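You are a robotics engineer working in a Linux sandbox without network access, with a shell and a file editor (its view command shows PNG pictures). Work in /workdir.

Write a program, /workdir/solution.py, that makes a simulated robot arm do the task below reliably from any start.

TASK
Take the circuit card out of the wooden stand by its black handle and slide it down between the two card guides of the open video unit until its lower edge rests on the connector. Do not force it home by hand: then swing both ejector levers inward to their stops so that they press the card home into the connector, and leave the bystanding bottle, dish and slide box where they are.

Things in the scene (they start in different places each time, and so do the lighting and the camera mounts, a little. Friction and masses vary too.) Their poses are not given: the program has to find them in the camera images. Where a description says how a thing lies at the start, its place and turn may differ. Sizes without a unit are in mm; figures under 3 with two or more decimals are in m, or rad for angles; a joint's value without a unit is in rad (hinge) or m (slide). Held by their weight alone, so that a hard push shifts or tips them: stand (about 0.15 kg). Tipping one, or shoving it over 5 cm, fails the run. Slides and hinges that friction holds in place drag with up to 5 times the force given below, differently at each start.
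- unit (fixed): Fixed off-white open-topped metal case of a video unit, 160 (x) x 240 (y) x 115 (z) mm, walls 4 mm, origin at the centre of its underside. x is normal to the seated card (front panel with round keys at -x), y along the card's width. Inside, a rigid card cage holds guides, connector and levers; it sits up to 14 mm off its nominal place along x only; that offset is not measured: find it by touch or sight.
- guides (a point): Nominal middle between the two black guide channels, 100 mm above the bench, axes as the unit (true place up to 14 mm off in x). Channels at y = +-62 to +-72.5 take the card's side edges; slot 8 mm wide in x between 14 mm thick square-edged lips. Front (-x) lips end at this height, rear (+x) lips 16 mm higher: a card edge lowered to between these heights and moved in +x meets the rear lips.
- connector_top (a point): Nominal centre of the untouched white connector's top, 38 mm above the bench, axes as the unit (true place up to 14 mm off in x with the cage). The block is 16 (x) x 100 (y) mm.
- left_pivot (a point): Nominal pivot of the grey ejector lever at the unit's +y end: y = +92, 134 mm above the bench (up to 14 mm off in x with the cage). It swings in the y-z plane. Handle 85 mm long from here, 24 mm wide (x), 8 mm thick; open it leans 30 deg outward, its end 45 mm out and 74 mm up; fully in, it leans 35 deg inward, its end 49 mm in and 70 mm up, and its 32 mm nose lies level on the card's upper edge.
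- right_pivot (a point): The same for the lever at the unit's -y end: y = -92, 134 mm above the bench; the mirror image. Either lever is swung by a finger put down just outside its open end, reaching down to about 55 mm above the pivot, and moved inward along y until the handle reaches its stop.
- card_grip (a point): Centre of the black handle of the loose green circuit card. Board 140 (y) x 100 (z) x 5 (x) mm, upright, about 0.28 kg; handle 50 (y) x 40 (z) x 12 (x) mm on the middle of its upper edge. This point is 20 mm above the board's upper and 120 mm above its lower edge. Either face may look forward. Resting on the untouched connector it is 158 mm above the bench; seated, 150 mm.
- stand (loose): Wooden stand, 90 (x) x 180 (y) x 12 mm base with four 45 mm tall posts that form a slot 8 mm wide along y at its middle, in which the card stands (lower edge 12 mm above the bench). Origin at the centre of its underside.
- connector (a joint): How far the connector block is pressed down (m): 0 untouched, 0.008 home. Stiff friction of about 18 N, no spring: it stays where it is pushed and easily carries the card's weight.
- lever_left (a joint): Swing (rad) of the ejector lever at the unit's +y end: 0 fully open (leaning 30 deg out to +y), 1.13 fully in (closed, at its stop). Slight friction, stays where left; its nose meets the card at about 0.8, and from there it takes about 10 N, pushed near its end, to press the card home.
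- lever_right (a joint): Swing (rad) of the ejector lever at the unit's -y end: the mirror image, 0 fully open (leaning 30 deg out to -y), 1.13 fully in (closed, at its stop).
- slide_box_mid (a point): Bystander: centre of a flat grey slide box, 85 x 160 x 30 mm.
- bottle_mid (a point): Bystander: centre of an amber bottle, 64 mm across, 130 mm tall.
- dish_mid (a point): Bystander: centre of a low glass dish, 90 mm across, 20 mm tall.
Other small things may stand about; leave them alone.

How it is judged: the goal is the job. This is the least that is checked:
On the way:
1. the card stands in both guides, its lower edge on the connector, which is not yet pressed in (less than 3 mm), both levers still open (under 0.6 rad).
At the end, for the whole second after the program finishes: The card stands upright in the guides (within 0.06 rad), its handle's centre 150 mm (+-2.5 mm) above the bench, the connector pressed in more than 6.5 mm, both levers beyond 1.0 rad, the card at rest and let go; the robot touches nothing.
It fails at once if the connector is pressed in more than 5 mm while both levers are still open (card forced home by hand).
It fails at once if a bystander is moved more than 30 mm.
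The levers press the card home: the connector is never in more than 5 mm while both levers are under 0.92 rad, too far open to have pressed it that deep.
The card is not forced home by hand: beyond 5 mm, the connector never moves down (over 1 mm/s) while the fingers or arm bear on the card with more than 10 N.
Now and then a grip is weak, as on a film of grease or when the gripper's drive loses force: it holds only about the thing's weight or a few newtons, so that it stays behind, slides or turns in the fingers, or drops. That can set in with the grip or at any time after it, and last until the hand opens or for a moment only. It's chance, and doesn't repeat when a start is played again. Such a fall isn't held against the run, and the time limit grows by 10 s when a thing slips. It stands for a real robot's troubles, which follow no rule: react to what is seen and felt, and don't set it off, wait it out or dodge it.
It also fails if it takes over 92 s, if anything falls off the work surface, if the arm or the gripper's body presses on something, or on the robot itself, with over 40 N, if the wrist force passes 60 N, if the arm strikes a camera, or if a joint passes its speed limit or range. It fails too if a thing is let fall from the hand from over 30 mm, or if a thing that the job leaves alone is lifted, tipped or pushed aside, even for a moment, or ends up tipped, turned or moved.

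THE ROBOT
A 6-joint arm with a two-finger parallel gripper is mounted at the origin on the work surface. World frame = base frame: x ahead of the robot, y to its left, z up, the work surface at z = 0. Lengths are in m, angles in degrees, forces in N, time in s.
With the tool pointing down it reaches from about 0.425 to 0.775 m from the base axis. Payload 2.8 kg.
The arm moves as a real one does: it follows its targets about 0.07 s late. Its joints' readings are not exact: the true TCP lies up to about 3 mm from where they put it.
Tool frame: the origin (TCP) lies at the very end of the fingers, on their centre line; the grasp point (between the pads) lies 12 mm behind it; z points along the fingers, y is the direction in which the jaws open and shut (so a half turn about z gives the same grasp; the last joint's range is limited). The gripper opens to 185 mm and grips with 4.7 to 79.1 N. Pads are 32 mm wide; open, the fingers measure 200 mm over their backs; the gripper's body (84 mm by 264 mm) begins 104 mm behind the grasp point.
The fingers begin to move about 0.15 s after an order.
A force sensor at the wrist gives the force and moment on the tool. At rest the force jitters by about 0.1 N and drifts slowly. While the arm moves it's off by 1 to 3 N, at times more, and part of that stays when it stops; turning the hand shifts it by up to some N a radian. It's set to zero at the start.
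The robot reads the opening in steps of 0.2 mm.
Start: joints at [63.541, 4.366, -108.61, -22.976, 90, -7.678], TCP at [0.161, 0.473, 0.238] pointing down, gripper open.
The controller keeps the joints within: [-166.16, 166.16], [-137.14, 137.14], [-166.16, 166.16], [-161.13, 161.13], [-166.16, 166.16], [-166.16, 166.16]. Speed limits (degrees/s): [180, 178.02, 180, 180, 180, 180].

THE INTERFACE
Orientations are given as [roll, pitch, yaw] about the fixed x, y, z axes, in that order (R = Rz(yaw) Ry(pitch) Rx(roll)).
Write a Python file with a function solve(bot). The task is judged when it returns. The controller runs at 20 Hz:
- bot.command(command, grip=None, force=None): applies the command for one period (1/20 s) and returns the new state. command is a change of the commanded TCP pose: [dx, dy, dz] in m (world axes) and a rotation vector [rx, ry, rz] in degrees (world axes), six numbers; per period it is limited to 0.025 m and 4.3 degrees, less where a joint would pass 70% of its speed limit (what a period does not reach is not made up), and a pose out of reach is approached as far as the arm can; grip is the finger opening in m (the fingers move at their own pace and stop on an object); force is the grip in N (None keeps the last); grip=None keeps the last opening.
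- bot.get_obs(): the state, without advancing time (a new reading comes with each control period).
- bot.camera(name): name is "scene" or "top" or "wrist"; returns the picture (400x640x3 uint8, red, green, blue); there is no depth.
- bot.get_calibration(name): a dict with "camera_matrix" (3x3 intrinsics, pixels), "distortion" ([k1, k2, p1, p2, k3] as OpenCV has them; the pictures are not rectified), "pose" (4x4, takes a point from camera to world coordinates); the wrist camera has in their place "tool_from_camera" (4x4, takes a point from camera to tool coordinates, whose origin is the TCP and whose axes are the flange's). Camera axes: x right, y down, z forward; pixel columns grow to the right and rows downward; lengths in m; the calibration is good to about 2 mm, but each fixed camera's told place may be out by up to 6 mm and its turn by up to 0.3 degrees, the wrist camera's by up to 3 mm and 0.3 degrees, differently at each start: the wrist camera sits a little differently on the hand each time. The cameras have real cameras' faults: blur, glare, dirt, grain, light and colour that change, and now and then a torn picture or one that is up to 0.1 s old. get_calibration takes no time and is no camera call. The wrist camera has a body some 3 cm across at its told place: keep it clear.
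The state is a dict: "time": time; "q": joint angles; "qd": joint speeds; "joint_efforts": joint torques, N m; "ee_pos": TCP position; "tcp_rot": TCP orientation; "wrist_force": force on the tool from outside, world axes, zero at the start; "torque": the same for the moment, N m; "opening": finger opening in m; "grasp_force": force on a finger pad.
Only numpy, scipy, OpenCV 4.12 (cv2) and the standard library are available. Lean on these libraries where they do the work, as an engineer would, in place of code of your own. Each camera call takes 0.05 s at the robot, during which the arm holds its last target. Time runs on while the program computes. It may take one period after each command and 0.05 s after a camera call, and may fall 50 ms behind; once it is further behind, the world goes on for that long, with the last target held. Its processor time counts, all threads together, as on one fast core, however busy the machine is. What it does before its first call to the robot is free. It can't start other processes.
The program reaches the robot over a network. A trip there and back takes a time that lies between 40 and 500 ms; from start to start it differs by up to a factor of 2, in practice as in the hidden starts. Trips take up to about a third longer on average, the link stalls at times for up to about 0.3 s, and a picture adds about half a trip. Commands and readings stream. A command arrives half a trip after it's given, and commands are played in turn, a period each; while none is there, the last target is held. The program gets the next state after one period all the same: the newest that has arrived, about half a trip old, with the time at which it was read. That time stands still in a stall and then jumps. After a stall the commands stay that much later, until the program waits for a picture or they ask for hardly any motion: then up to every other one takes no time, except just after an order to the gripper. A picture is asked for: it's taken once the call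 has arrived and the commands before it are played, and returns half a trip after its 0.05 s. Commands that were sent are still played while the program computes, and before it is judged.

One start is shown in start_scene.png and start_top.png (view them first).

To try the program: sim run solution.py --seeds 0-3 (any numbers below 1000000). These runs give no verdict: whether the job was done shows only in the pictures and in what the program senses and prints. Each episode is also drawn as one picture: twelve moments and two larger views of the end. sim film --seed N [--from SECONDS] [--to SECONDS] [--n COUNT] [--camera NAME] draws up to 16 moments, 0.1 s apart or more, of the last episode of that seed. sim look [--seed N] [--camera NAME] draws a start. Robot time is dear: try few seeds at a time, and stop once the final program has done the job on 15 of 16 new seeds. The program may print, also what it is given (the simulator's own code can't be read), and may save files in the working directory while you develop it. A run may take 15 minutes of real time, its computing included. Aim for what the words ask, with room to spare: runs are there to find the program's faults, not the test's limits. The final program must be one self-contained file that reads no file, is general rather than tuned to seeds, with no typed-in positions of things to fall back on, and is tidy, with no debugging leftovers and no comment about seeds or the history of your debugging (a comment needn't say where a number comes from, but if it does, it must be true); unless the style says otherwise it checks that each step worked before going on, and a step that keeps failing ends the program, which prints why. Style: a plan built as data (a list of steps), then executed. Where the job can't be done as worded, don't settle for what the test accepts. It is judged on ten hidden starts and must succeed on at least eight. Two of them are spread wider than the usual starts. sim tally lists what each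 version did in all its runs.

View /workdir/start_scene.png

View /workdir/start_top.png

```bash
cd /workdir; ls -la; sim --help; sim run --help; sim look --help; sim film --help; nproc; python3 -V
```

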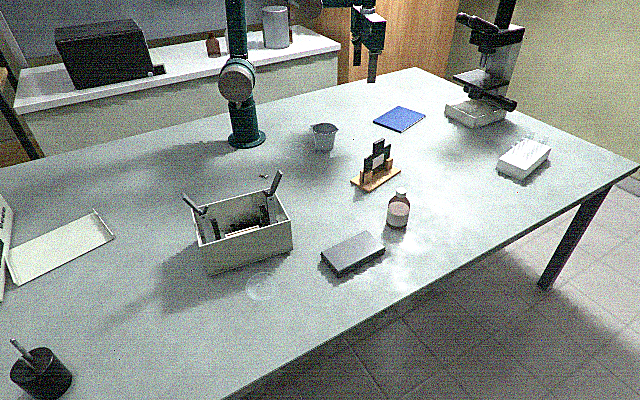

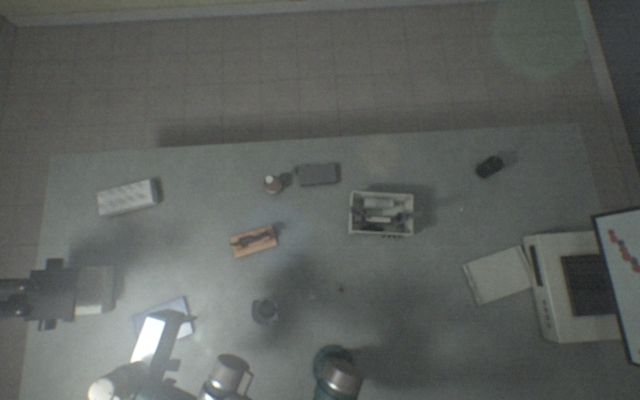

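```text
total 968
drwxr-xr-x  3 agent agent   4096 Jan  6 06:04 .
drwxr-xr-x 23 root  root    4096 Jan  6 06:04 ..
drwxr-xr-x  2 agent agent   4096 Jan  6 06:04 pics
-rw-r--r--  1 agent agent 666741 Jan  1  1970 start_scene.png
-rw-r--r--  1 agent agent 308472 Jan  1  1970 start_top.png
usage: sim [-h] {run,look,film,tally} ...

positional arguments:
  {run,look,film,tally}

options:
  -h, --help            show this help message and exit
usage: sim run [-h] [--seeds SEEDS] [--film] program

positional arguments:
  program

options:
  -h, --help     show this help message and exit
  --seeds SEEDS
  --film
usage: sim look [-h] [--seed SEED] [--camera CAMERA]

options:
  -h, --help       show this help message and exit
  --seed SEED
  --camera CAMERA
usage: sim film [-h] [--seed SEED] [--from START] [--to STOP] [--n N]
                [--camera CAMERA]

options:
  -h, --help       show this help message and exit
  --seed SEED
  --from START
  --to STOP
  --n N
  --camera CAMERA
4
Python 3.13.15
```

```bash
cd /workdir; for s in 0 1 2 3; do sim look --seed $s; done; sim look --seed 0 --camera wrist; ls -la pics; sim tally; python3 -c "import cv2,scipy,numpy;print(cv2.__version__,scipy.__version__,numpy.__version__)"; pip list 2>/dev/null
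```

```text
picture: /workdir/pics/look_1.png
picture: /workdir/pics/look_2.png
picture: /workdir/pics/look_3.png
picture: /workdir/pics/look_4.png
picture: /workdir/pics/look_5.png
total 2316
drwxr-xr-x 2 agent agent   4096 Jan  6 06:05 .
drwxr-xr-x 3 agent agent   4096 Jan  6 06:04 ..
-rw-r--r-- 1 agent agent 617209 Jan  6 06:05 look_1.png
-rw-r--r-- 1 agent agent 456808 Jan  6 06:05 look_2.png
-rw-r--r-- 1 agent agent 452252 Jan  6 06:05 look_3.png
-rw-r--r-- 1 agent agent 445620 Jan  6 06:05 look_4.png
-rw-r--r-- 1 agent agent 383995 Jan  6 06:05 look_5.png
no runs yet
4.12.0 1.16.1 2.3.5
```

View /workdir/pics/look_1.png

View /workdir/pics/look_2.png

View /workdir/pics/look_3.png

View /workdir/pics/look_4.png

View /workdir/pics/look_5.png

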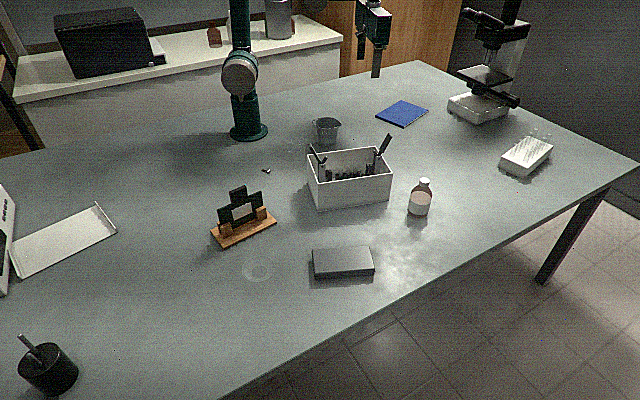

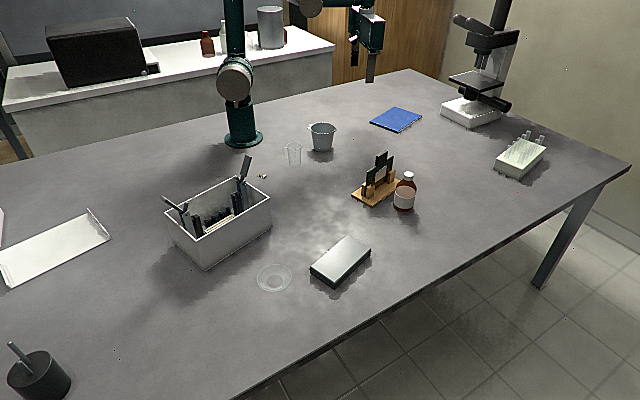

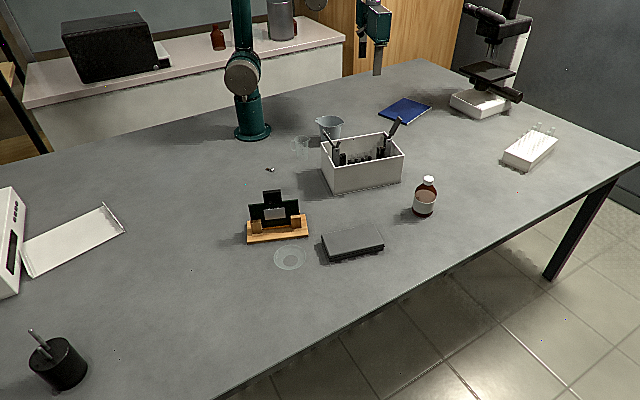

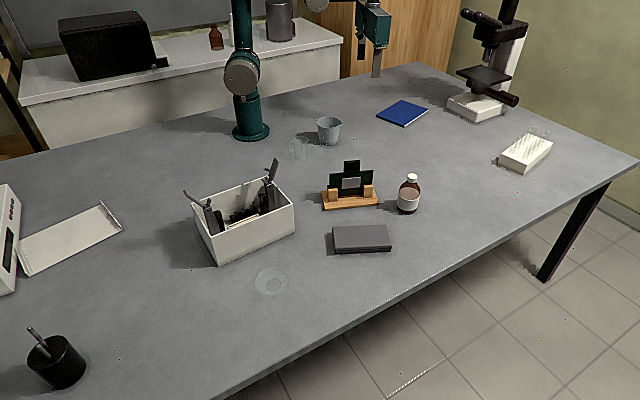

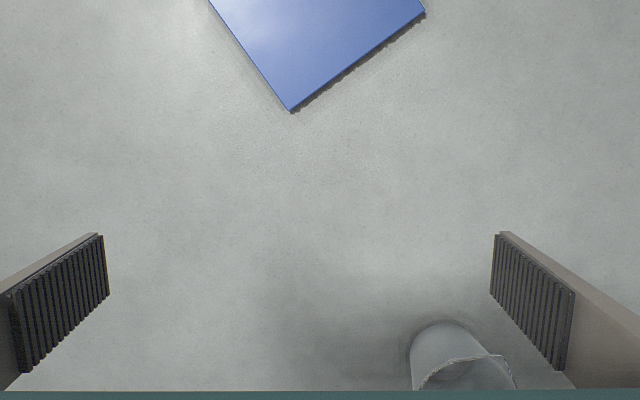

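```bash
cd /workdir; mkdir -p dev data; cat > dev/p0.py <<'E'
import numpy as np, cv2, pickle
def solve(bot):
    np.set_printoptions(precision=4,suppress=True)
    print(bot.get_obs())
    for n in ("scene","top","wrist"):
        print(n,bot.get_calibration(n))
    for n in ("scene","top","wrist"):
        bot.camera(n); print(bot.get_obs()["time"])
    for i in range(20):
        s=bot.command([0,0,0.005 if i<10 else 0,0,0,0]); print(s["time"],s["ee_pos"],s["wrist_force"])
    print([a for a in dir(bot) if not a.startswith('_')])
E
sim run dev/p0.py --seeds 0; for s in 0 1 2 3; do sim look --seed $s --camera top; done
```

```text
seed 0: ran (2.66 s)
  peaks (forces smoothed over 0.04 s; joint_speed as a share of its limit): {'wrist_N': 1.92, 'joint_speed': 0.12}
  printed:
    {'time': 0.0, 'q': array([  63.5405,    4.3972, -108.658 ,  -22.9455,   90.0002,   -7.6791]), 'qd': array([ 0.0341, -0.0164, -0.0513, -0.0268, -0.0324,  0.0068]), 'joint_efforts': array([  0.0334, -20.4373,  18.0743,  -5.4385,  -0.0065,   0.0163]), 'ee_pos': array([0.1607, 0.473 , 0.2377]), 'tcp_rot': array([-179.9851,    0.1088,   71.2195]), 'wrist_force': array([0., 0., 0.]), 'torque': array([-0.0001, -0.0009,  0.0005]), 'grasp_force': 0.0, 'opening': 0.18456899999999998}
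    scene {'camera_matrix': array([[366.73,   0.  , 320.78],
           [  0.  , 366.79, 191.74],
           [  0.  ,   0.  ,   1.  ]]), 'distortion': array([-0.0328,  0.0366, -0.0002,  0.    , -0.0126]), 'pose': array([[ 0.5047,  0.551 , -0.6646,  1.3135],
           [ 0.8633, -0.3189,  0.3913, -0.4185],
           [ 0.0037, -0.7712, -0.6366,  0.798 ],
           [ 0.    ,  0.    ,  0.    ,  1.    ]])}
    top {'camera_matrix': array([[291.9333,   0.    , 324.3   ],
           [  0.    , 291.9333, 207.9   ],
           [  0.    ,   0.    ,   1.    ]]), 'distortion': array([0., 0., 0., 0., 0.]), 'pose': array([[-0.0073, -0.9814,  0.1921,  0.3759],
           [-1.    ,  0.0068, -0.0031, -0.0003],
           [ 0.0017, -0.1921, -0.9814,  1.2235],
           [ 0.    ,  0.    ,  0.    ,  1.    ]])}
    wrist {'camera_matrix': array([[461.42,   0.  , 320.74],
           [  0.  , 461.4 , 205.12],
           [  0.  ,   0.  ,   1.  ]]), 'distortion': array([ 0.0055, -0.0467, -0.0002, -0.0003,  0.0321]), 'tool_from_camera': array([[-0.0002, -0.9713, -0.2378,  0.0775],
           [ 1.    ,  0.0001, -0.0014,  0.0117],
           [ 0.0014, -0.2378,  0.9713, -0.2094],
           [ 0.    ,  0.    ,  0.    ,  1.    ]])}
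    0.0917
    0.2
    0.3167
    0.3667 [0.1607 0.4729 0.2377] [-0.0497 -0.1278 -0.1137]
    0.4167 [0.1606 0.4727 0.2376] [-0.057   0.4724 -0.1167]
    0.4667 [0.1599 0.4713 0.2385] [-0.5146 -0.4047 -2.7554]
    0.5167 [0.1599 0.4712 0.2428] [-0.0811 -0.0438 -1.5779]
    0.5667 [0.1602 0.4719 0.2487] [ 0.0115  0.5622 -0.9727]
    0.6167 [0.1605 0.4724 0.2547] [-0.3511  0.2289  0.0558]
    0.6667 [0.1606 0.4726 0.2601] [-0.2226  0.3774  0.2986]
    0.7167 [0.1606 0.4726 0.2651] [-0.4234 -0.0738 -0.2363]
    0.7667 [0.1606 0.4726 0.2701] [-0.8875 -0.0818  0.4363]
    0.8167 [0.1606 0.4726 0.275 ] [-0.6989 -0.0392  0.1137]
    0.8667 [0.1606 0.4726 0.28  ] [-0.1906 -0.2819 -0.5068]
    0.9167 [0.1608 0.4731 0.2849] [-0.2065 -0.2927  0.5883]
    0.9667 [0.1613 0.474  0.2879] [-0.1664  0.1497  1.5331]
    1.0167 [0.1612 0.4738 0.2881] [-0.0117 -0.1379 -0.4436]
    1.0667 [0.161  0.4735 0.2879] [-0.0605  0.2714 -0.1665]
    1.1167 [0.161  0.4735 0.2878] [-0.0808  0.2482 -0.1488]
    1.1667 [0.161  0.4734 0.2878] [ 0.0277  0.1904 -0.2775]
    1.2167 [0.161  0.4734 0.2878] [ 0.0789  0.1646 -0.2024]
    1.2667 [0.161  0.4734 0.2877] [ 0.1622  0.1907 -0.3   ]
    1.3167 [0.161  0.4733 0.2878] [-0.086   0.1083 -0.2499]
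    ['PlanningError', 'camera', 'command', 'get_calibration', 'get_obs']
seed 0 drawn, picture: /workdir/pics/film_1_0.png
1 run
picture: /workdir/pics/look_6.png
picture: /workdir/pics/look_7.png
picture: /workdir/pics/look_8.png
picture: /workdir/pics/look_9.png
```

```bash
cd /workdir; python3 -c "
import cv2,numpy as np
im=[cv2.imread(f'pics/look_{i}.png') for i in (6,7,8,9)]
im=[cv2.resize(i[120:330,180:480],None,fx=3,fy=3,interpolation=cv2.INTER_CUBIC) for i in im]
cv2.imwrite('data/m.png',np.vstack([np.hstack(im[:2]),np.hstack(im[2:])]))"
```

View /workdir/data/m.png

View /workdir/pics/film_1_0.png

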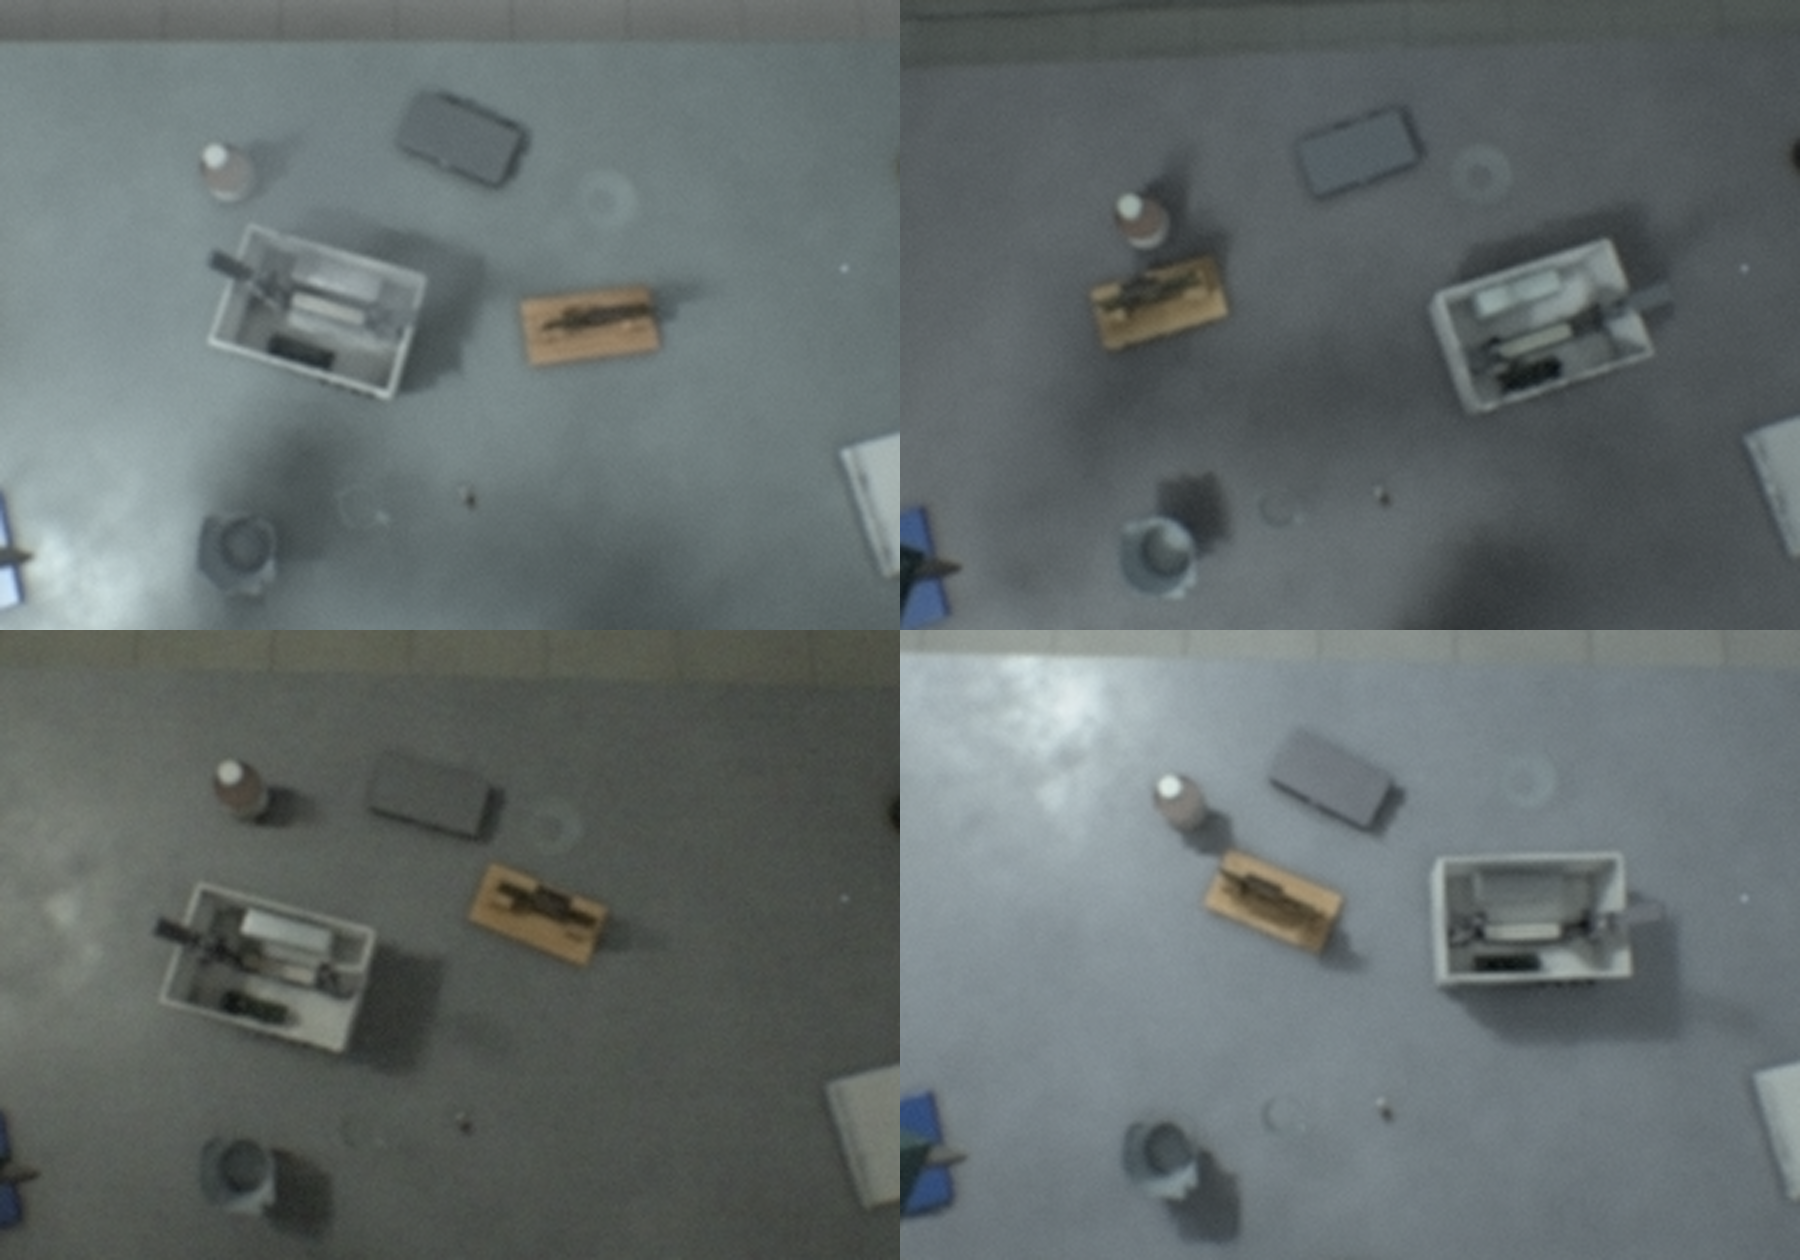

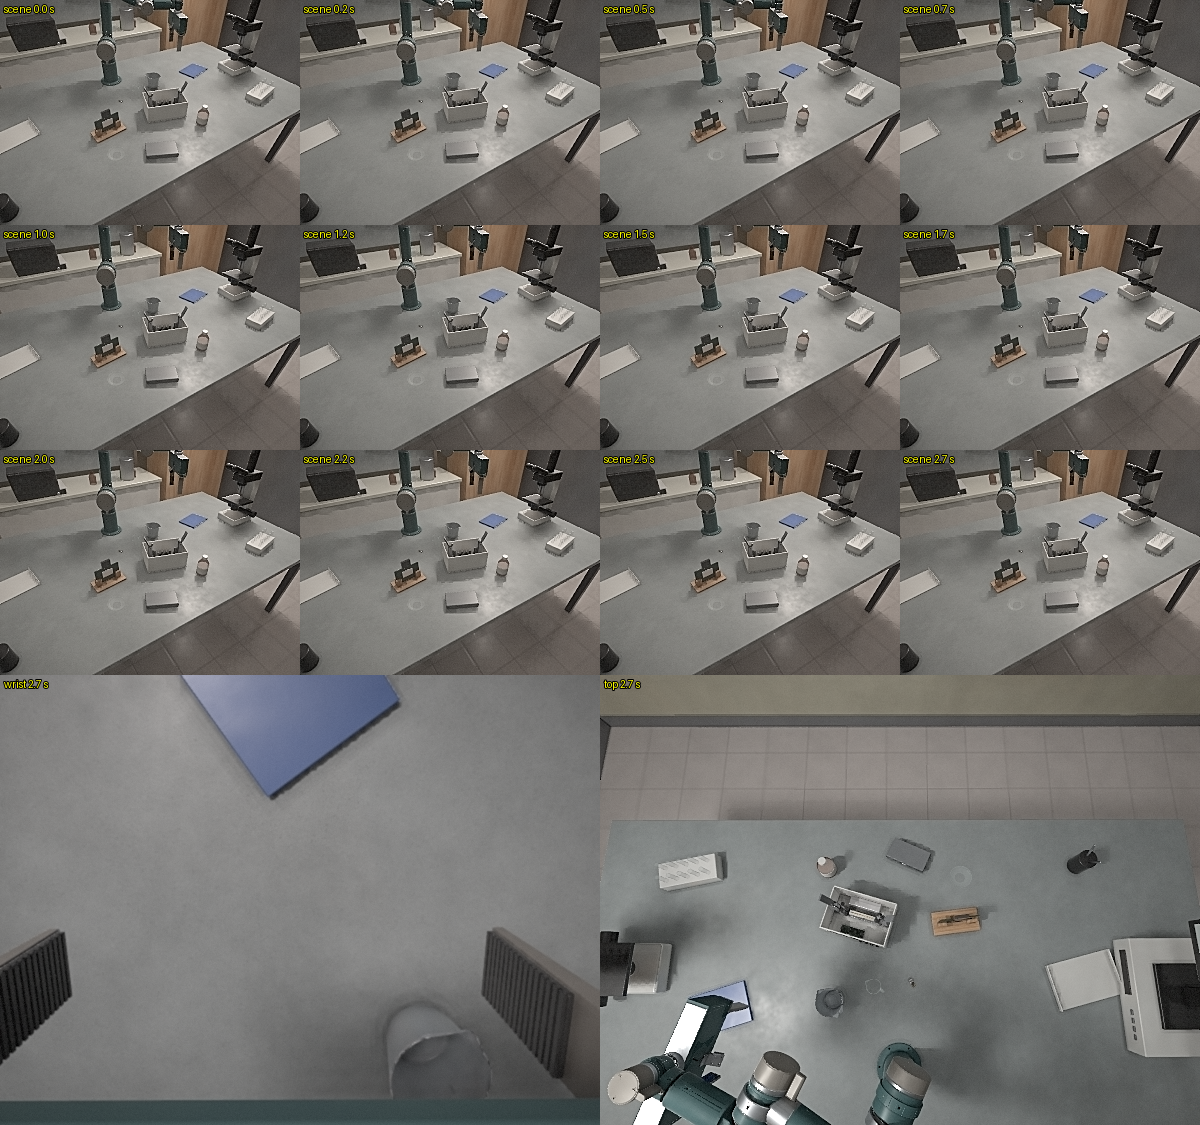

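```bash
cd /workdir; cat > dev/base.py <<'E'
import numpy as np, cv2, pickle
from scipy.spatial.transform import Rotation as Rot
DT=0.05
class Cam:
    def __init__(s,img,K,D,T): s.img,s.K,s.D,s.T=img,np.array(K,float),np.array(D,float),np.array(T,float)
    def project(s,P):
        Pc=(np.asarray(P,float).reshape(-1,3)-s.T[:3,3])@s.T[:3,:3]
        x,y=Pc[:,0]/Pc[:,2],Pc[:,1]/Pc[:,2]; r=x*x+y*y; k1,k2,p1,p2,k3=s.D
        f=1+r*(k1+r*(k2+r*k3))
        return np.c_[s.K[0,0]*(x*f+2*p1*x*y+p2*(r+2*x*x))+s.K[0,2], s.K[1,1]*(y*f+p1*(r+2*y*y)+2*p2*x*y)+s.K[1,2]]
    def ortho(s,z,x0,x1,y0,y1,res):
        X,Y=np.meshgrid(np.arange(x0,x1,res),np.arange(y0,y1,res))
        uv=s.project(np.c_[X.ravel(),Y.ravel(),np.full(X.size,z)]).astype(np.float32).reshape(*X.shape,2)
        return cv2.remap(s.img,uv,None,cv2.INTER_LINEAR,borderMode=cv2.BORDER_REPLICATE)
AREA=(0.30,0.90,-0.5,0.5)
def coarse_unit(cam,res=0.004):
    g=np.log(cv2.cvtColor(cam.ortho(0.115,*AREA,res),cv2.COLOR_RGB2GRAY).astype(np.float32)+8)
    g=cv2.GaussianBlur(g,(0,0),0.7)
    h,w=g.shape; best=(-9,)
    for a in range(-90,90,3):
        M=cv2.getRotationMatrix2D((w/2,h/2),a,1); M[:,2]+=(130-w/2,130-h/2)
        r=cv2.warpAffine(g,M,(260,260),borderMode=cv2.BORDER_REPLICATE)
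        rx=np.clip(r-np.maximum(np.roll(r,3,1),np.roll(r,-3,1)),-.05,.15)
        ry=np.clip(r-np.maximum(np.roll(r,3,0),np.roll(r,-3,0)),-.05,.15)
        rx=cv2.blur(rx,(2,57)); ry=cv2.blur(ry,(37,2))
        sc=np.roll(rx,19,1)+np.roll(rx,-20,1)+np.roll(ry,29,0)+np.roll(ry,-30,0)
        _,v,_,l=cv2.minMaxLoc(sc)
        if v>best[0]:
            p=cv2.invertAffineTransform(M)@[l[0],l[1],1]
            best=(v,AREA[0]+p[0]*res,AREA[2]+p[1]*res,a)
    return best
def coarse_stand(cam,res=0.004):
    o=cv2.GaussianBlur(cam.ortho(0.012,*AREA,res).astype(np.float32),(0,0),0.7)+8
    g=np.log(o[...,0]/o[...,2]); g=np.clip(g-np.median(g),0,.5)
    h,w=g.shape; best=(-9,)
    for a in range(-90,90,3):
        M=cv2.getRotationMatrix2D((w/2,h/2),a,1); M[:,2]+=(130-w/2,130-h/2)
        r=cv2.warpAffine(g,M,(260,260))
        i=cv2.boxFilter(r,-1,(23,45),normalize=False); ou=cv2.boxFilter(r,-1,(31,53),normalize=False)
        sc=i/(23*45)-(ou-i)/(31*53-23*45)
        _,v,_,l=cv2.minMaxLoc(sc)
        if v>best[0]:
            p=cv2.invertAffineTransform(M)@[l[0],l[1],1]
            best=(v,AREA[0]+p[0]*res,AREA[2]+p[1]*res,a)
    return best
def down(yaw): return Rot.from_euler('xyz',[180,0,yaw],degrees=True)
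class Arm:
    def __init__(s,bot):
        s.bot=bot; s.s=bot.get_obs(); s.p=np.array(s.s['ee_pos']); s.R=Rot.from_euler('xyz',s.s['tcp_rot'],degrees=True); s.log=[]
        s.cal={n:bot.get_calibration(n) for n in('top','scene','wrist')}
    def step(s,p=None,R=None,**k):
        p=s.p if p is None else p; R=s.R if R is None else R
        s.s=s.bot.command(np.r_[p-s.p,(R*s.R.inv()).as_rotvec(degrees=True)],**k); s.p,s.R=np.array(p),R; s.log.append((s.p,s.s))
    def move(s,p,R=None,v=0.3,w=60,**k):
        R=s.R if R is None else R; p0,R0=s.p,s.R; d=np.array(p)-p0; r=(R*R0.inv()).as_rotvec()
        L=np.linalg.norm(d)
        T=max(1.6*L/v,1.6*np.degrees(np.linalg.norm(r))/w,np.sqrt(5*L/0.8),.2); n=int(np.ceil(T/DT))
        for i in range(1,n+1):
            u=.5-.5*np.cos(np.pi*i/n); s.step(p0+u*d,Rot.from_rotvec(u*r)*R0,**k)
    def hold(s,t,**k):
        for i in range(round(t/DT)): s.step(**k)
    def shot(s,n):
        im=s.bot.camera(n); s.s=s.bot.get_obs(); c=s.cal[n]
        if n=='wrist':
            T=np.eye(4); T[:3,:3]=Rot.from_euler('xyz',s.s['tcp_rot'],degrees=True).as_matrix(); T[:3,3]=s.s['ee_pos']; T=T@c['tool_from_camera']
        else: T=c['pose']
        return Cam(im,c['camera_matrix'],c['distortion'],T)
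def Rz(a): return Rot.from_euler('z',a,degrees=True).as_matrix()
E
cat dev/base.py - > dev/p1.py <<'E'
def solve(bot):
    import time
    np.set_printoptions(precision=4,suppress=True)
    A=Arm(bot); top=A.shot('top'); sc=A.shot('scene'); u=coarse_unit(top); st=coarse_stand(top); print(u,st)
    D={'top':vars(top),'scene':vars(sc),'u':u,'st':st,'cal':A.cal,'w':[]}
    A.move(A.p+[0,0,.06])
    def look(o,off,z,yaw,tag):
        A.move(np.r_[o[1:3],z]+Rz(o[3])@np.r_[off,0],down(o[3]+yaw)); A.hold(.3); c=A.shot('wrist')
        D['w'].append((tag,vars(c),A.s)); print(tag,A.s['time'],A.s['ee_pos']-A.p,A.s['q'],A.s['wrist_force'])
    look(u,(0,-.03),.30,90,'u'); look(u,(0,-.03),.24,90,'u');look(u,(-.03,0),.24,0,'u')
    look(st,(-.03,0),.24,0,'s');look(st,(0,-.03),.24,90,'s'); look(st,(0,0),.17,90,'s')
    pickle.dump(D,open('data/p1_%d.pkl'%int(abs(u[1]*1e3)),'wb'))
E
python3 - <<'E'
import sys; sys.path.insert(0,'dev')
from base import *
import time
K=[[291.93,0,324.3],[0,291.93,207.9],[0,0,1]];T=[[-0.0073,-0.9814,0.1921,0.3759],[-1,0.0068,-0.0031,-0.0003],[0.0017,-0.1921,-0.9814,1.2235],[0,0,0,1]]
for f in ['pics/look_%d.png'%i for i in (6,7,8,9)]+['start_top.png']:
    c=Cam(cv2.imread(f)[...,::-1].copy(),K,[0]*5,T); t=time.time(); print(np.round(coarse_unit(c),3),np.round(coarse_stand(c),3),time.time()-t)
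E
```

```text
[  0.286   0.536   0.148 -18.   ] [ 0.298  0.525 -0.221  6.   ] 0.16482973098754883
[ 0.188  0.513 -0.269 18.   ] [ 0.253  0.558  0.238 18.   ] 0.15396881103515625
[  0.272   0.505   0.208 -15.   ] [  0.3     0.584  -0.149 -24.   ] 0.15401697158813477
[ 0.349  0.566 -0.256  0.   ] [  0.324   0.604   0.082 -24.   ] 0.14863944053649902
[ 0.273  0.571 -0.219 -3.   ] [ 0.151  0.474  0.291 18.   ] 0.12961769104003906
```

```bash
cd /workdir; sim run dev/p1.py --seeds 0-2; ls data; python3 - <<'E'
import pickle,glob,cv2,numpy as np
for k,f in enumerate(sorted(glob.glob('data/p1_*.pkl'))):
    D=pickle.load(open(f,'rb')); im=[w[1]['img'][...,::-1] for w in D['w']]
    cv2.imwrite(f'data/m{k}.png',np.vstack([np.hstack(im[:3]),np.hstack(im[3:])]))
E
```

View /workdir/data/m0.png

```text
seed 0: ran (15.67 s, 0.06 s of it while the program computed)
  peaks (forces smoothed over 0.04 s; joint_speed as a share of its limit): {'wrist_N': 1.84, 'joint_speed': 0.34}
  printed:
    (0.2855321168899536, np.float64(0.5363679355651171), np.float64(0.14750061734791287), -18) (0.29848891496658325, np.float64(0.5247078446759152), np.float64(-0.22129148814483923), 6)
    u 4.075 [0.0002 0.0004 0.0007] [  5.6064   7.8718 -91.2346  -9.1555  90.0922 -66.3935] [-0.2352  0.2158 -0.1885]
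    u 5.1417 [0.0007 0.0004 0.0012] [   5.6045   10.4079 -100.9494  -21.4494   90.0926  -66.3926] [-0.2741  0.1142 -0.2573]
    u 7.9583 [0.0002 0.0005 0.0007] [   9.9987    9.0489 -102.7275  -21.8508   89.9649   28.0036] [ 2.1797 -2.7982 -0.102 ]
    s 10.4167 [0.0001 0.0006 0.0009] [ -31.4068   10.7284 -100.6285  -21.4824   90.018   -37.4285] [ 1.9909 -1.6829  0.2507]
    s 13.2333 [0.0002 0.0005 0.0007] [ -32.0046   17.0108  -92.1328  -19.0841   90.102  -128.0094] [-1.0759  0.0694  0.0174]
    s 14.35 [ 0.0005 -0.0003  0.001 ] [ -29.6515   19.8816 -104.1004  -33.9568   90.1013 -125.6304] [-1.0712 -0.0172  0.2674]
seed 1: ran (18.24 s, 0.08 s of it while the program computed)
  peaks (forces smoothed over 0.04 s; joint_speed as a share of its limit): {'wrist_N': 1.86, 'joint_speed': 0.34}
  printed:
    (0.2703365683555603, np.float64(0.495629374925581), np.float64(-0.2521215780556622), 15) (0.24207428097724915, np.float64(0.5645813985341848), np.float64(0.2632866275835948), 15)
    u 5.8083 [0.0001 0.0005 0.0007] [ -35.8274   13.5908  -83.9972   -7.5018   90.0803 -140.8307] [0.3986 0.8858 0.0508]
    u 6.875 [0.0006 0.0001 0.0011] [ -35.8263   15.8588  -93.6668  -19.4819   90.0799 -140.83  ] [0.77   1.191  0.0972]
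    u 9.7333 [0.0003 0.0006 0.0007] [ -36.2879    9.3878 -102.3077  -21.763    90.1054  -51.2925] [-1.4183 -0.1174  0.1209]
    s 12.95 [0.0002 0.0005 0.0007] [ 19.09    18.3166 -90.4081 -18.8305  89.974    4.088 ] [-1.7188  0.0872  0.4443]
    s 15.8167 [0.0002 0.0004 0.0008] [ 16.0538  22.1275 -84.6931 -16.8434  90.0807 -88.9499] [ 0.6602  0.8786 -0.2693]
    s 16.925 [0.0007 0.     0.0003] [ 18.7827  27.2275 -92.4005 -29.6067  90.0976 -86.1954] [0.6475 0.8494 0.0452]
seed 2: ran (15.38 s, 0.07 s of it while the program computed)
  peaks (forces smoothed over 0.04 s; joint_speed as a share of its limit): {'wrist_N': 1.87, 'joint_speed': 0.34}
  printed:
    (0.2886987328529358, np.float64(0.5017667025225153), np.float64(0.2132071435876154), -15) (0.2878463864326477, np.float64(0.5900390822331724), np.float64(-0.153938092901579), -21)
    u 3.7417 [0.0001 0.0003 0.0007] [ 13.1516   5.805  -93.6377  -9.4906  90.0851 -61.8402] [ 0.3255 -0.1813  0.    ]
    u 4.8083 [0.0008 0.0004 0.0011] [  13.152     8.4433 -103.3857  -21.9204   90.0836  -61.8409] [ 0.2942  0.2632 -0.0498]
    u 7.675 [0.0003 0.0005 0.0008] [  17.7621    7.6013 -104.4611  -22.1502   89.954    32.7658] [-0.8318 -0.5253 -0.0422]
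    s 10.0833 [-0.      0.0002  0.0006] [-20.8664  16.2494 -93.3411 -19.6876  89.9425   0.1462] [-0.8164 -0.2726  0.0644]
    s 12.95 [0.0002 0.0005 0.0008] [-23.7548  20.3823 -87.3023 -17.6985  90.1056 -92.7659] [-0.0174 -0.3503  0.0682]
    s 14.0667 [ 0.0004 -0.0001  0.0003] [-20.9596  25.3839 -95.471  -30.8281  90.1072 -89.9387] [ 0.2546 -0.2206 -0.0237]
seed 0 drawn, picture: /workdir/pics/film_4_0.png
seed 1 drawn, picture: /workdir/pics/film_4_1.png
seed 2 drawn, picture: /workdir/pics/film_4_2.png
3 run
m.png
p1_495.pkl
p1_501.pkl
p1_536.pkl
```

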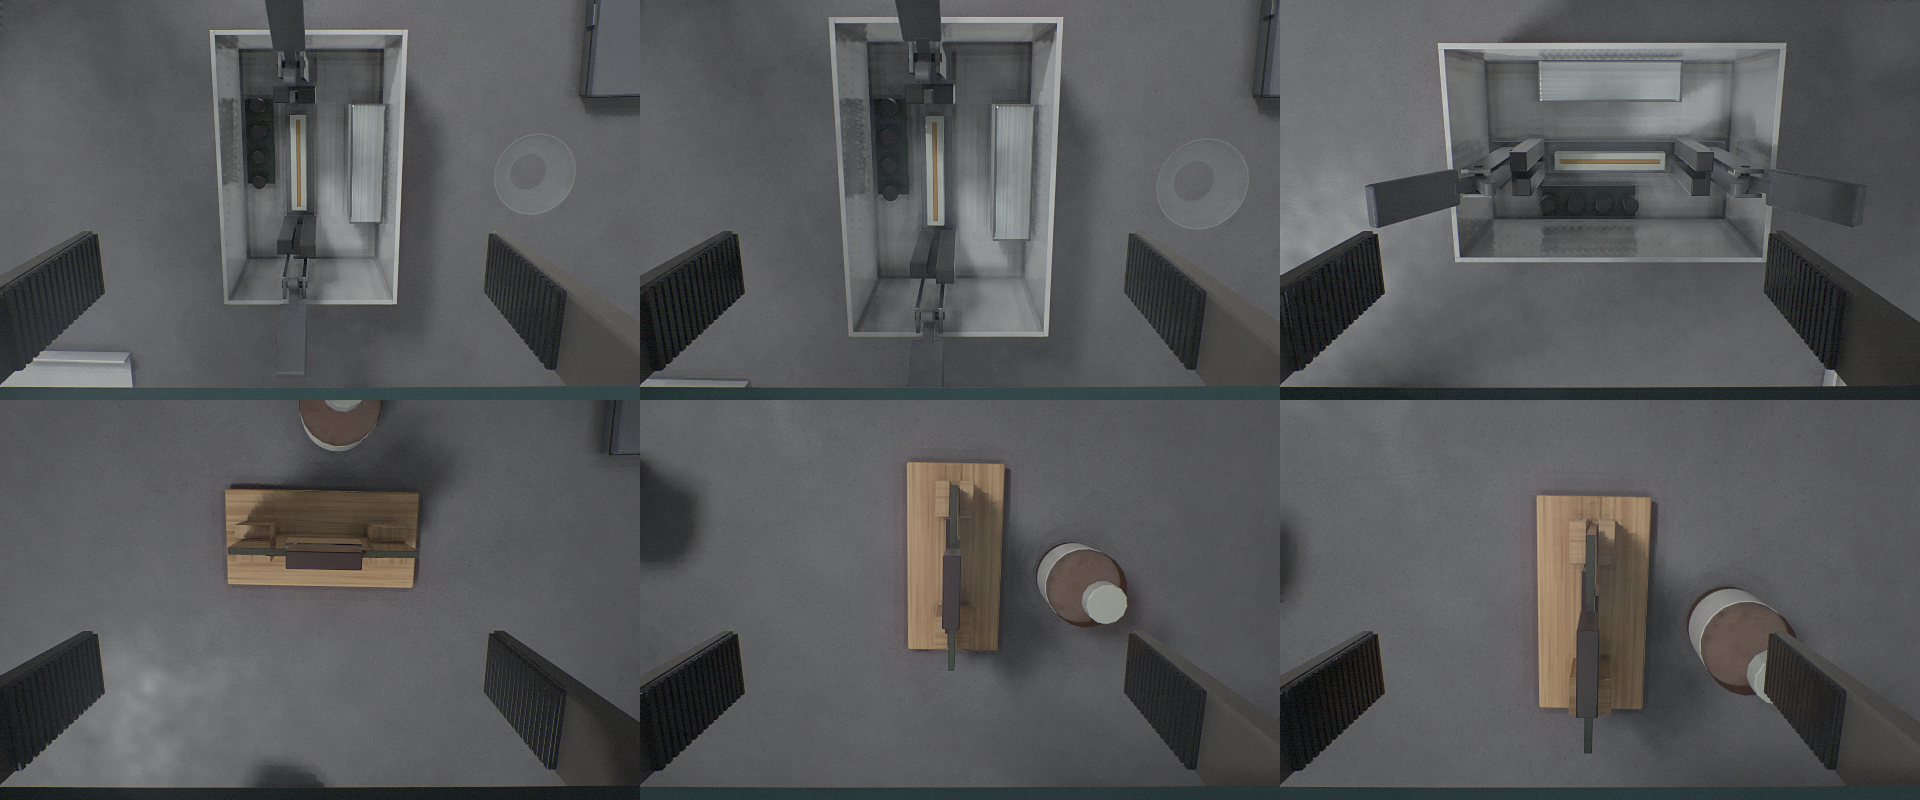

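View /workdir/data/m1.png

View /workdir/data/m2.png

```bash
cd /workdir; python3 - <<'E'
import pickle,glob,cv2,numpy as np
D=pickle.load(open('data/p1_536.pkl','rb')); im=[w[1]['img'][...,::-1] for w in D['w']]
z=lambda i:cv2.resize(i,None,fx=3,fy=3,interpolation=cv2.INTER_CUBIC)
cv2.imwrite('data/z.png',np.hstack([z(im[1][:,200:420]),z(im[5][:,220:420]),z(im[4][:,220:420])]))
for f in sorted(glob.glob('data/p1_*.pkl')): print(pickle.load(open(f,'rb'))['cal']['wrist'])
E
```

View /workdir/data/z.png

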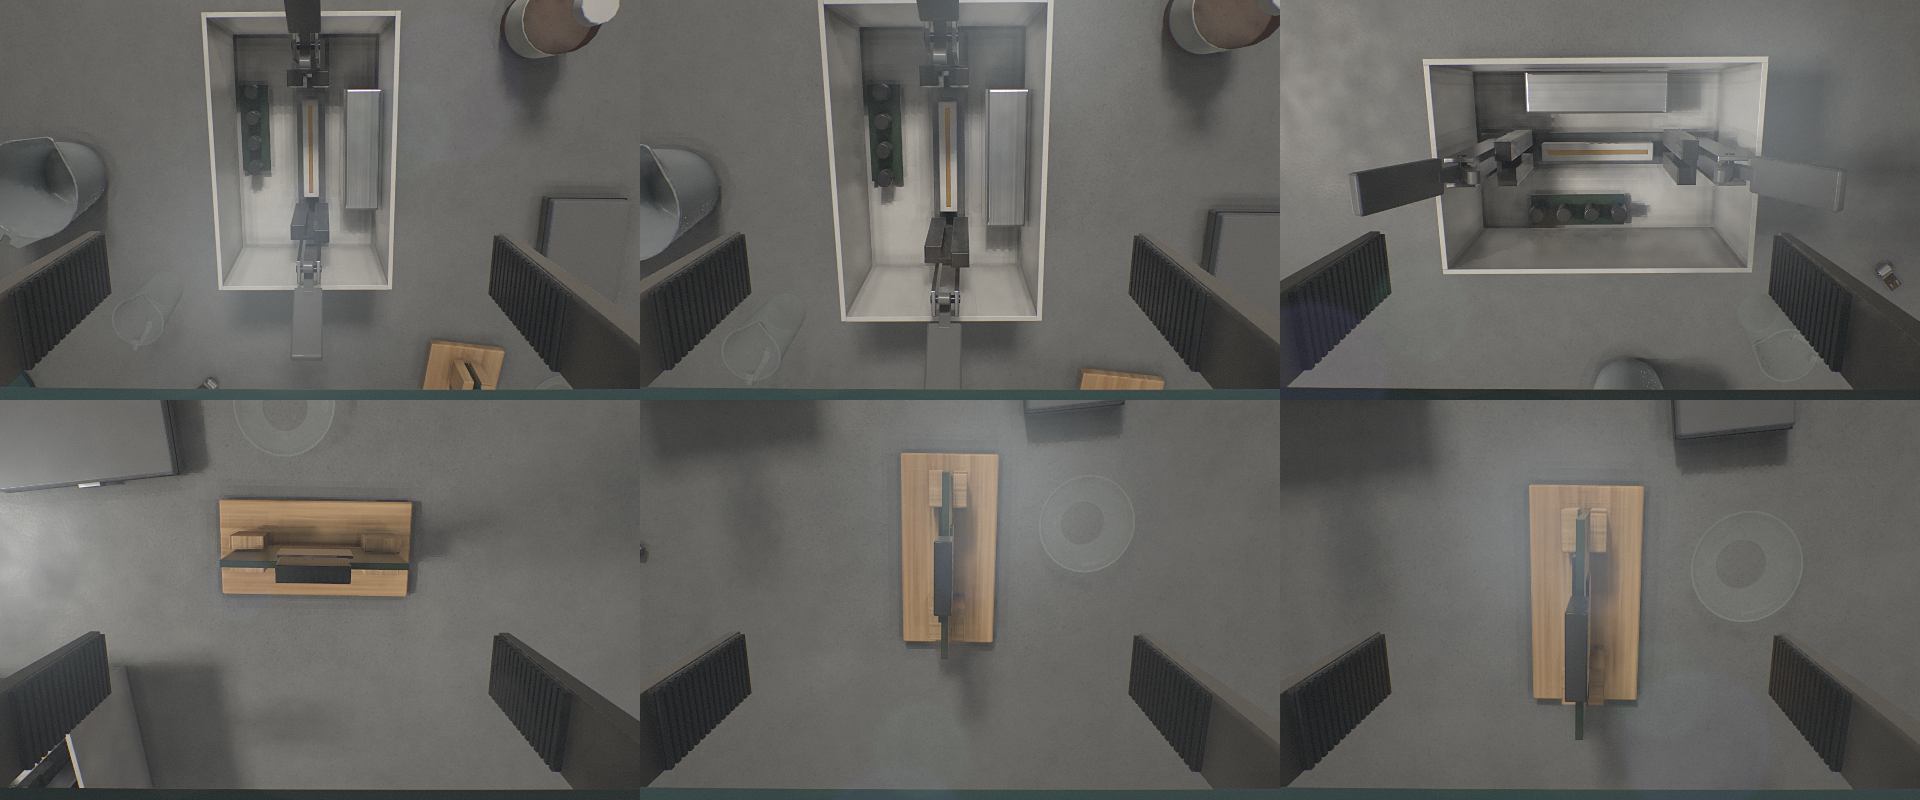

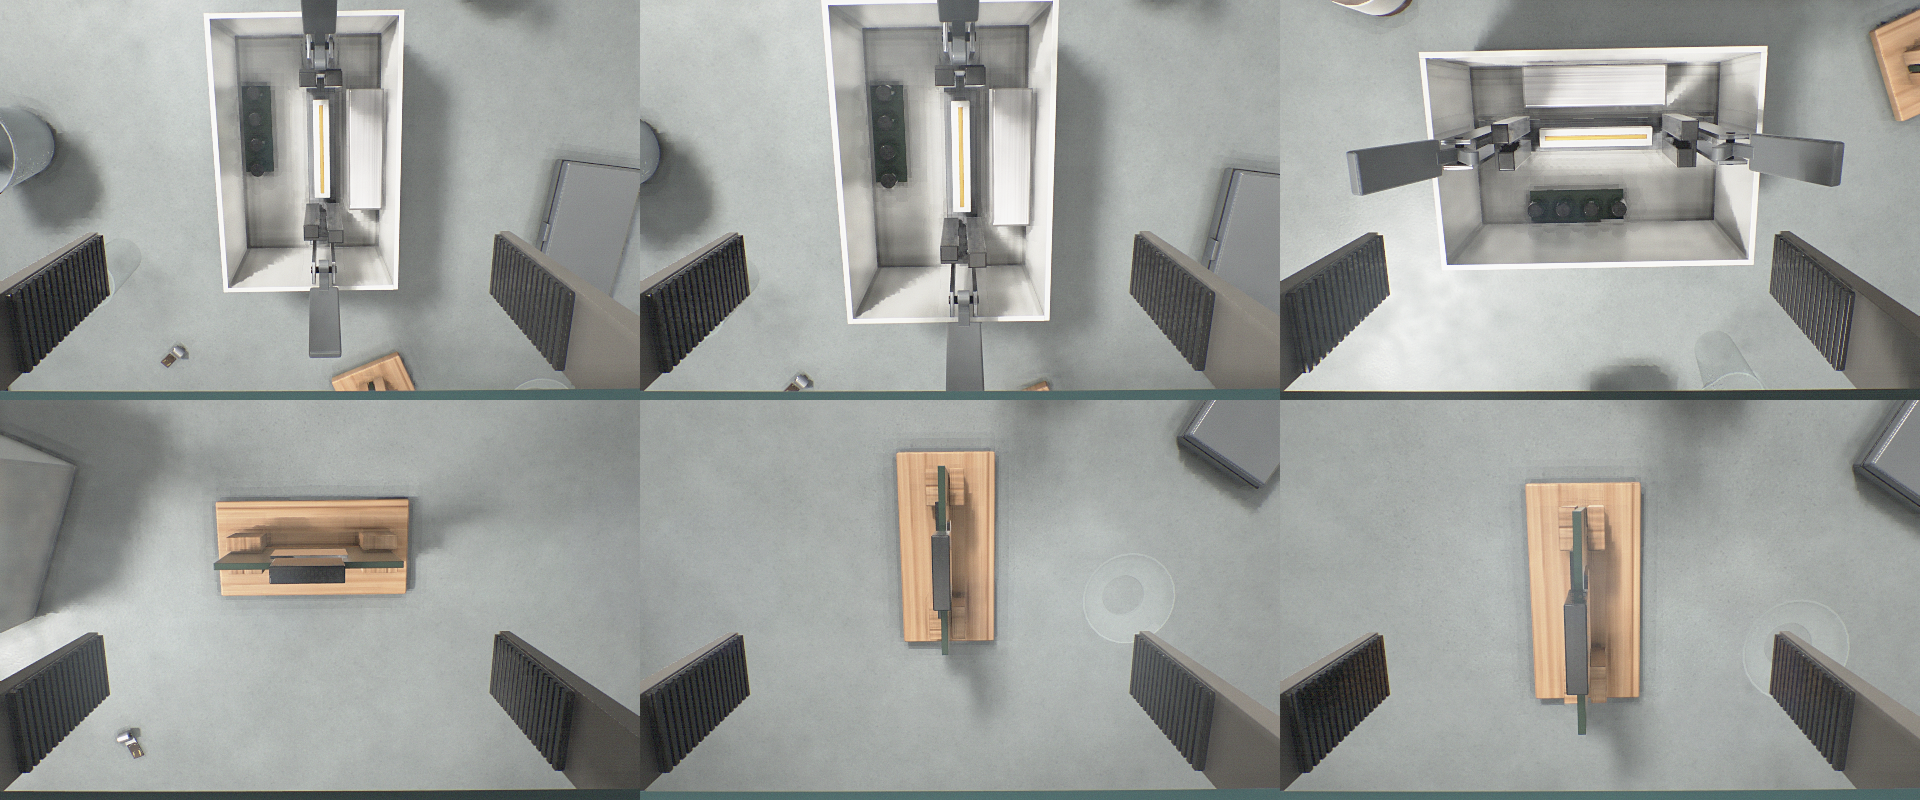

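```text
{'camera_matrix': array([[461.42,   0.  , 320.74],
       [  0.  , 461.4 , 205.12],
       [  0.  ,   0.  ,   1.  ]]), 'distortion': array([ 0.00547, -0.0467 , -0.00018, -0.0003 ,  0.03208]), 'tool_from_camera': array([[-1.91340338e-04, -9.71324273e-01, -2.37758533e-01,
         7.74633557e-02],
       [ 9.99999062e-01,  1.36601692e-04, -1.36283100e-03,
         1.17114175e-02],
       [ 1.35622905e-03, -2.37758570e-01,  9.71323336e-01,
        -2.09365107e-01],
       [ 0.00000000e+00,  0.00000000e+00,  0.00000000e+00,
         1.00000000e+00]])}
{'camera_matrix': array([[461.42,   0.  , 320.74],
       [  0.  , 461.4 , 205.12],
       [  0.  ,   0.  ,   1.  ]]), 'distortion': array([ 0.00547, -0.0467 , -0.00018, -0.0003 ,  0.03208]), 'tool_from_camera': array([[-1.91340338e-04, -9.71324273e-01, -2.37758533e-01,
         7.74645913e-02],
       [ 9.99999062e-01,  1.36601692e-04, -1.36283100e-03,
         1.17124762e-02],
       [ 1.35622905e-03, -2.37758570e-01,  9.71323336e-01,
        -2.09364363e-01],
       [ 0.00000000e+00,  0.00000000e+00,  0.00000000e+00,
         1.00000000e+00]])}
{'camera_matrix': array([[461.42,   0.  , 320.74],
       [  0.  , 461.4 , 205.12],
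       [  0.  ,   0.  ,   1.  ]]), 'distortion': array([ 0.00547, -0.0467 , -0.00018, -0.0003 ,  0.03208]), 'tool_from_camera': array([[-1.91340338e-04, -9.71324273e-01, -2.37758533e-01,
         7.74631605e-02],
       [ 9.99999062e-01,  1.36601692e-04, -1.36283100e-03,
         1.17131522e-02],
       [ 1.35622905e-03, -2.37758570e-01,  9.71323336e-01,
        -2.09367038e-01],
       [ 0.00000000e+00,  0.00000000e+00,  0.00000000e+00,
         1.00000000e+00]])}
```

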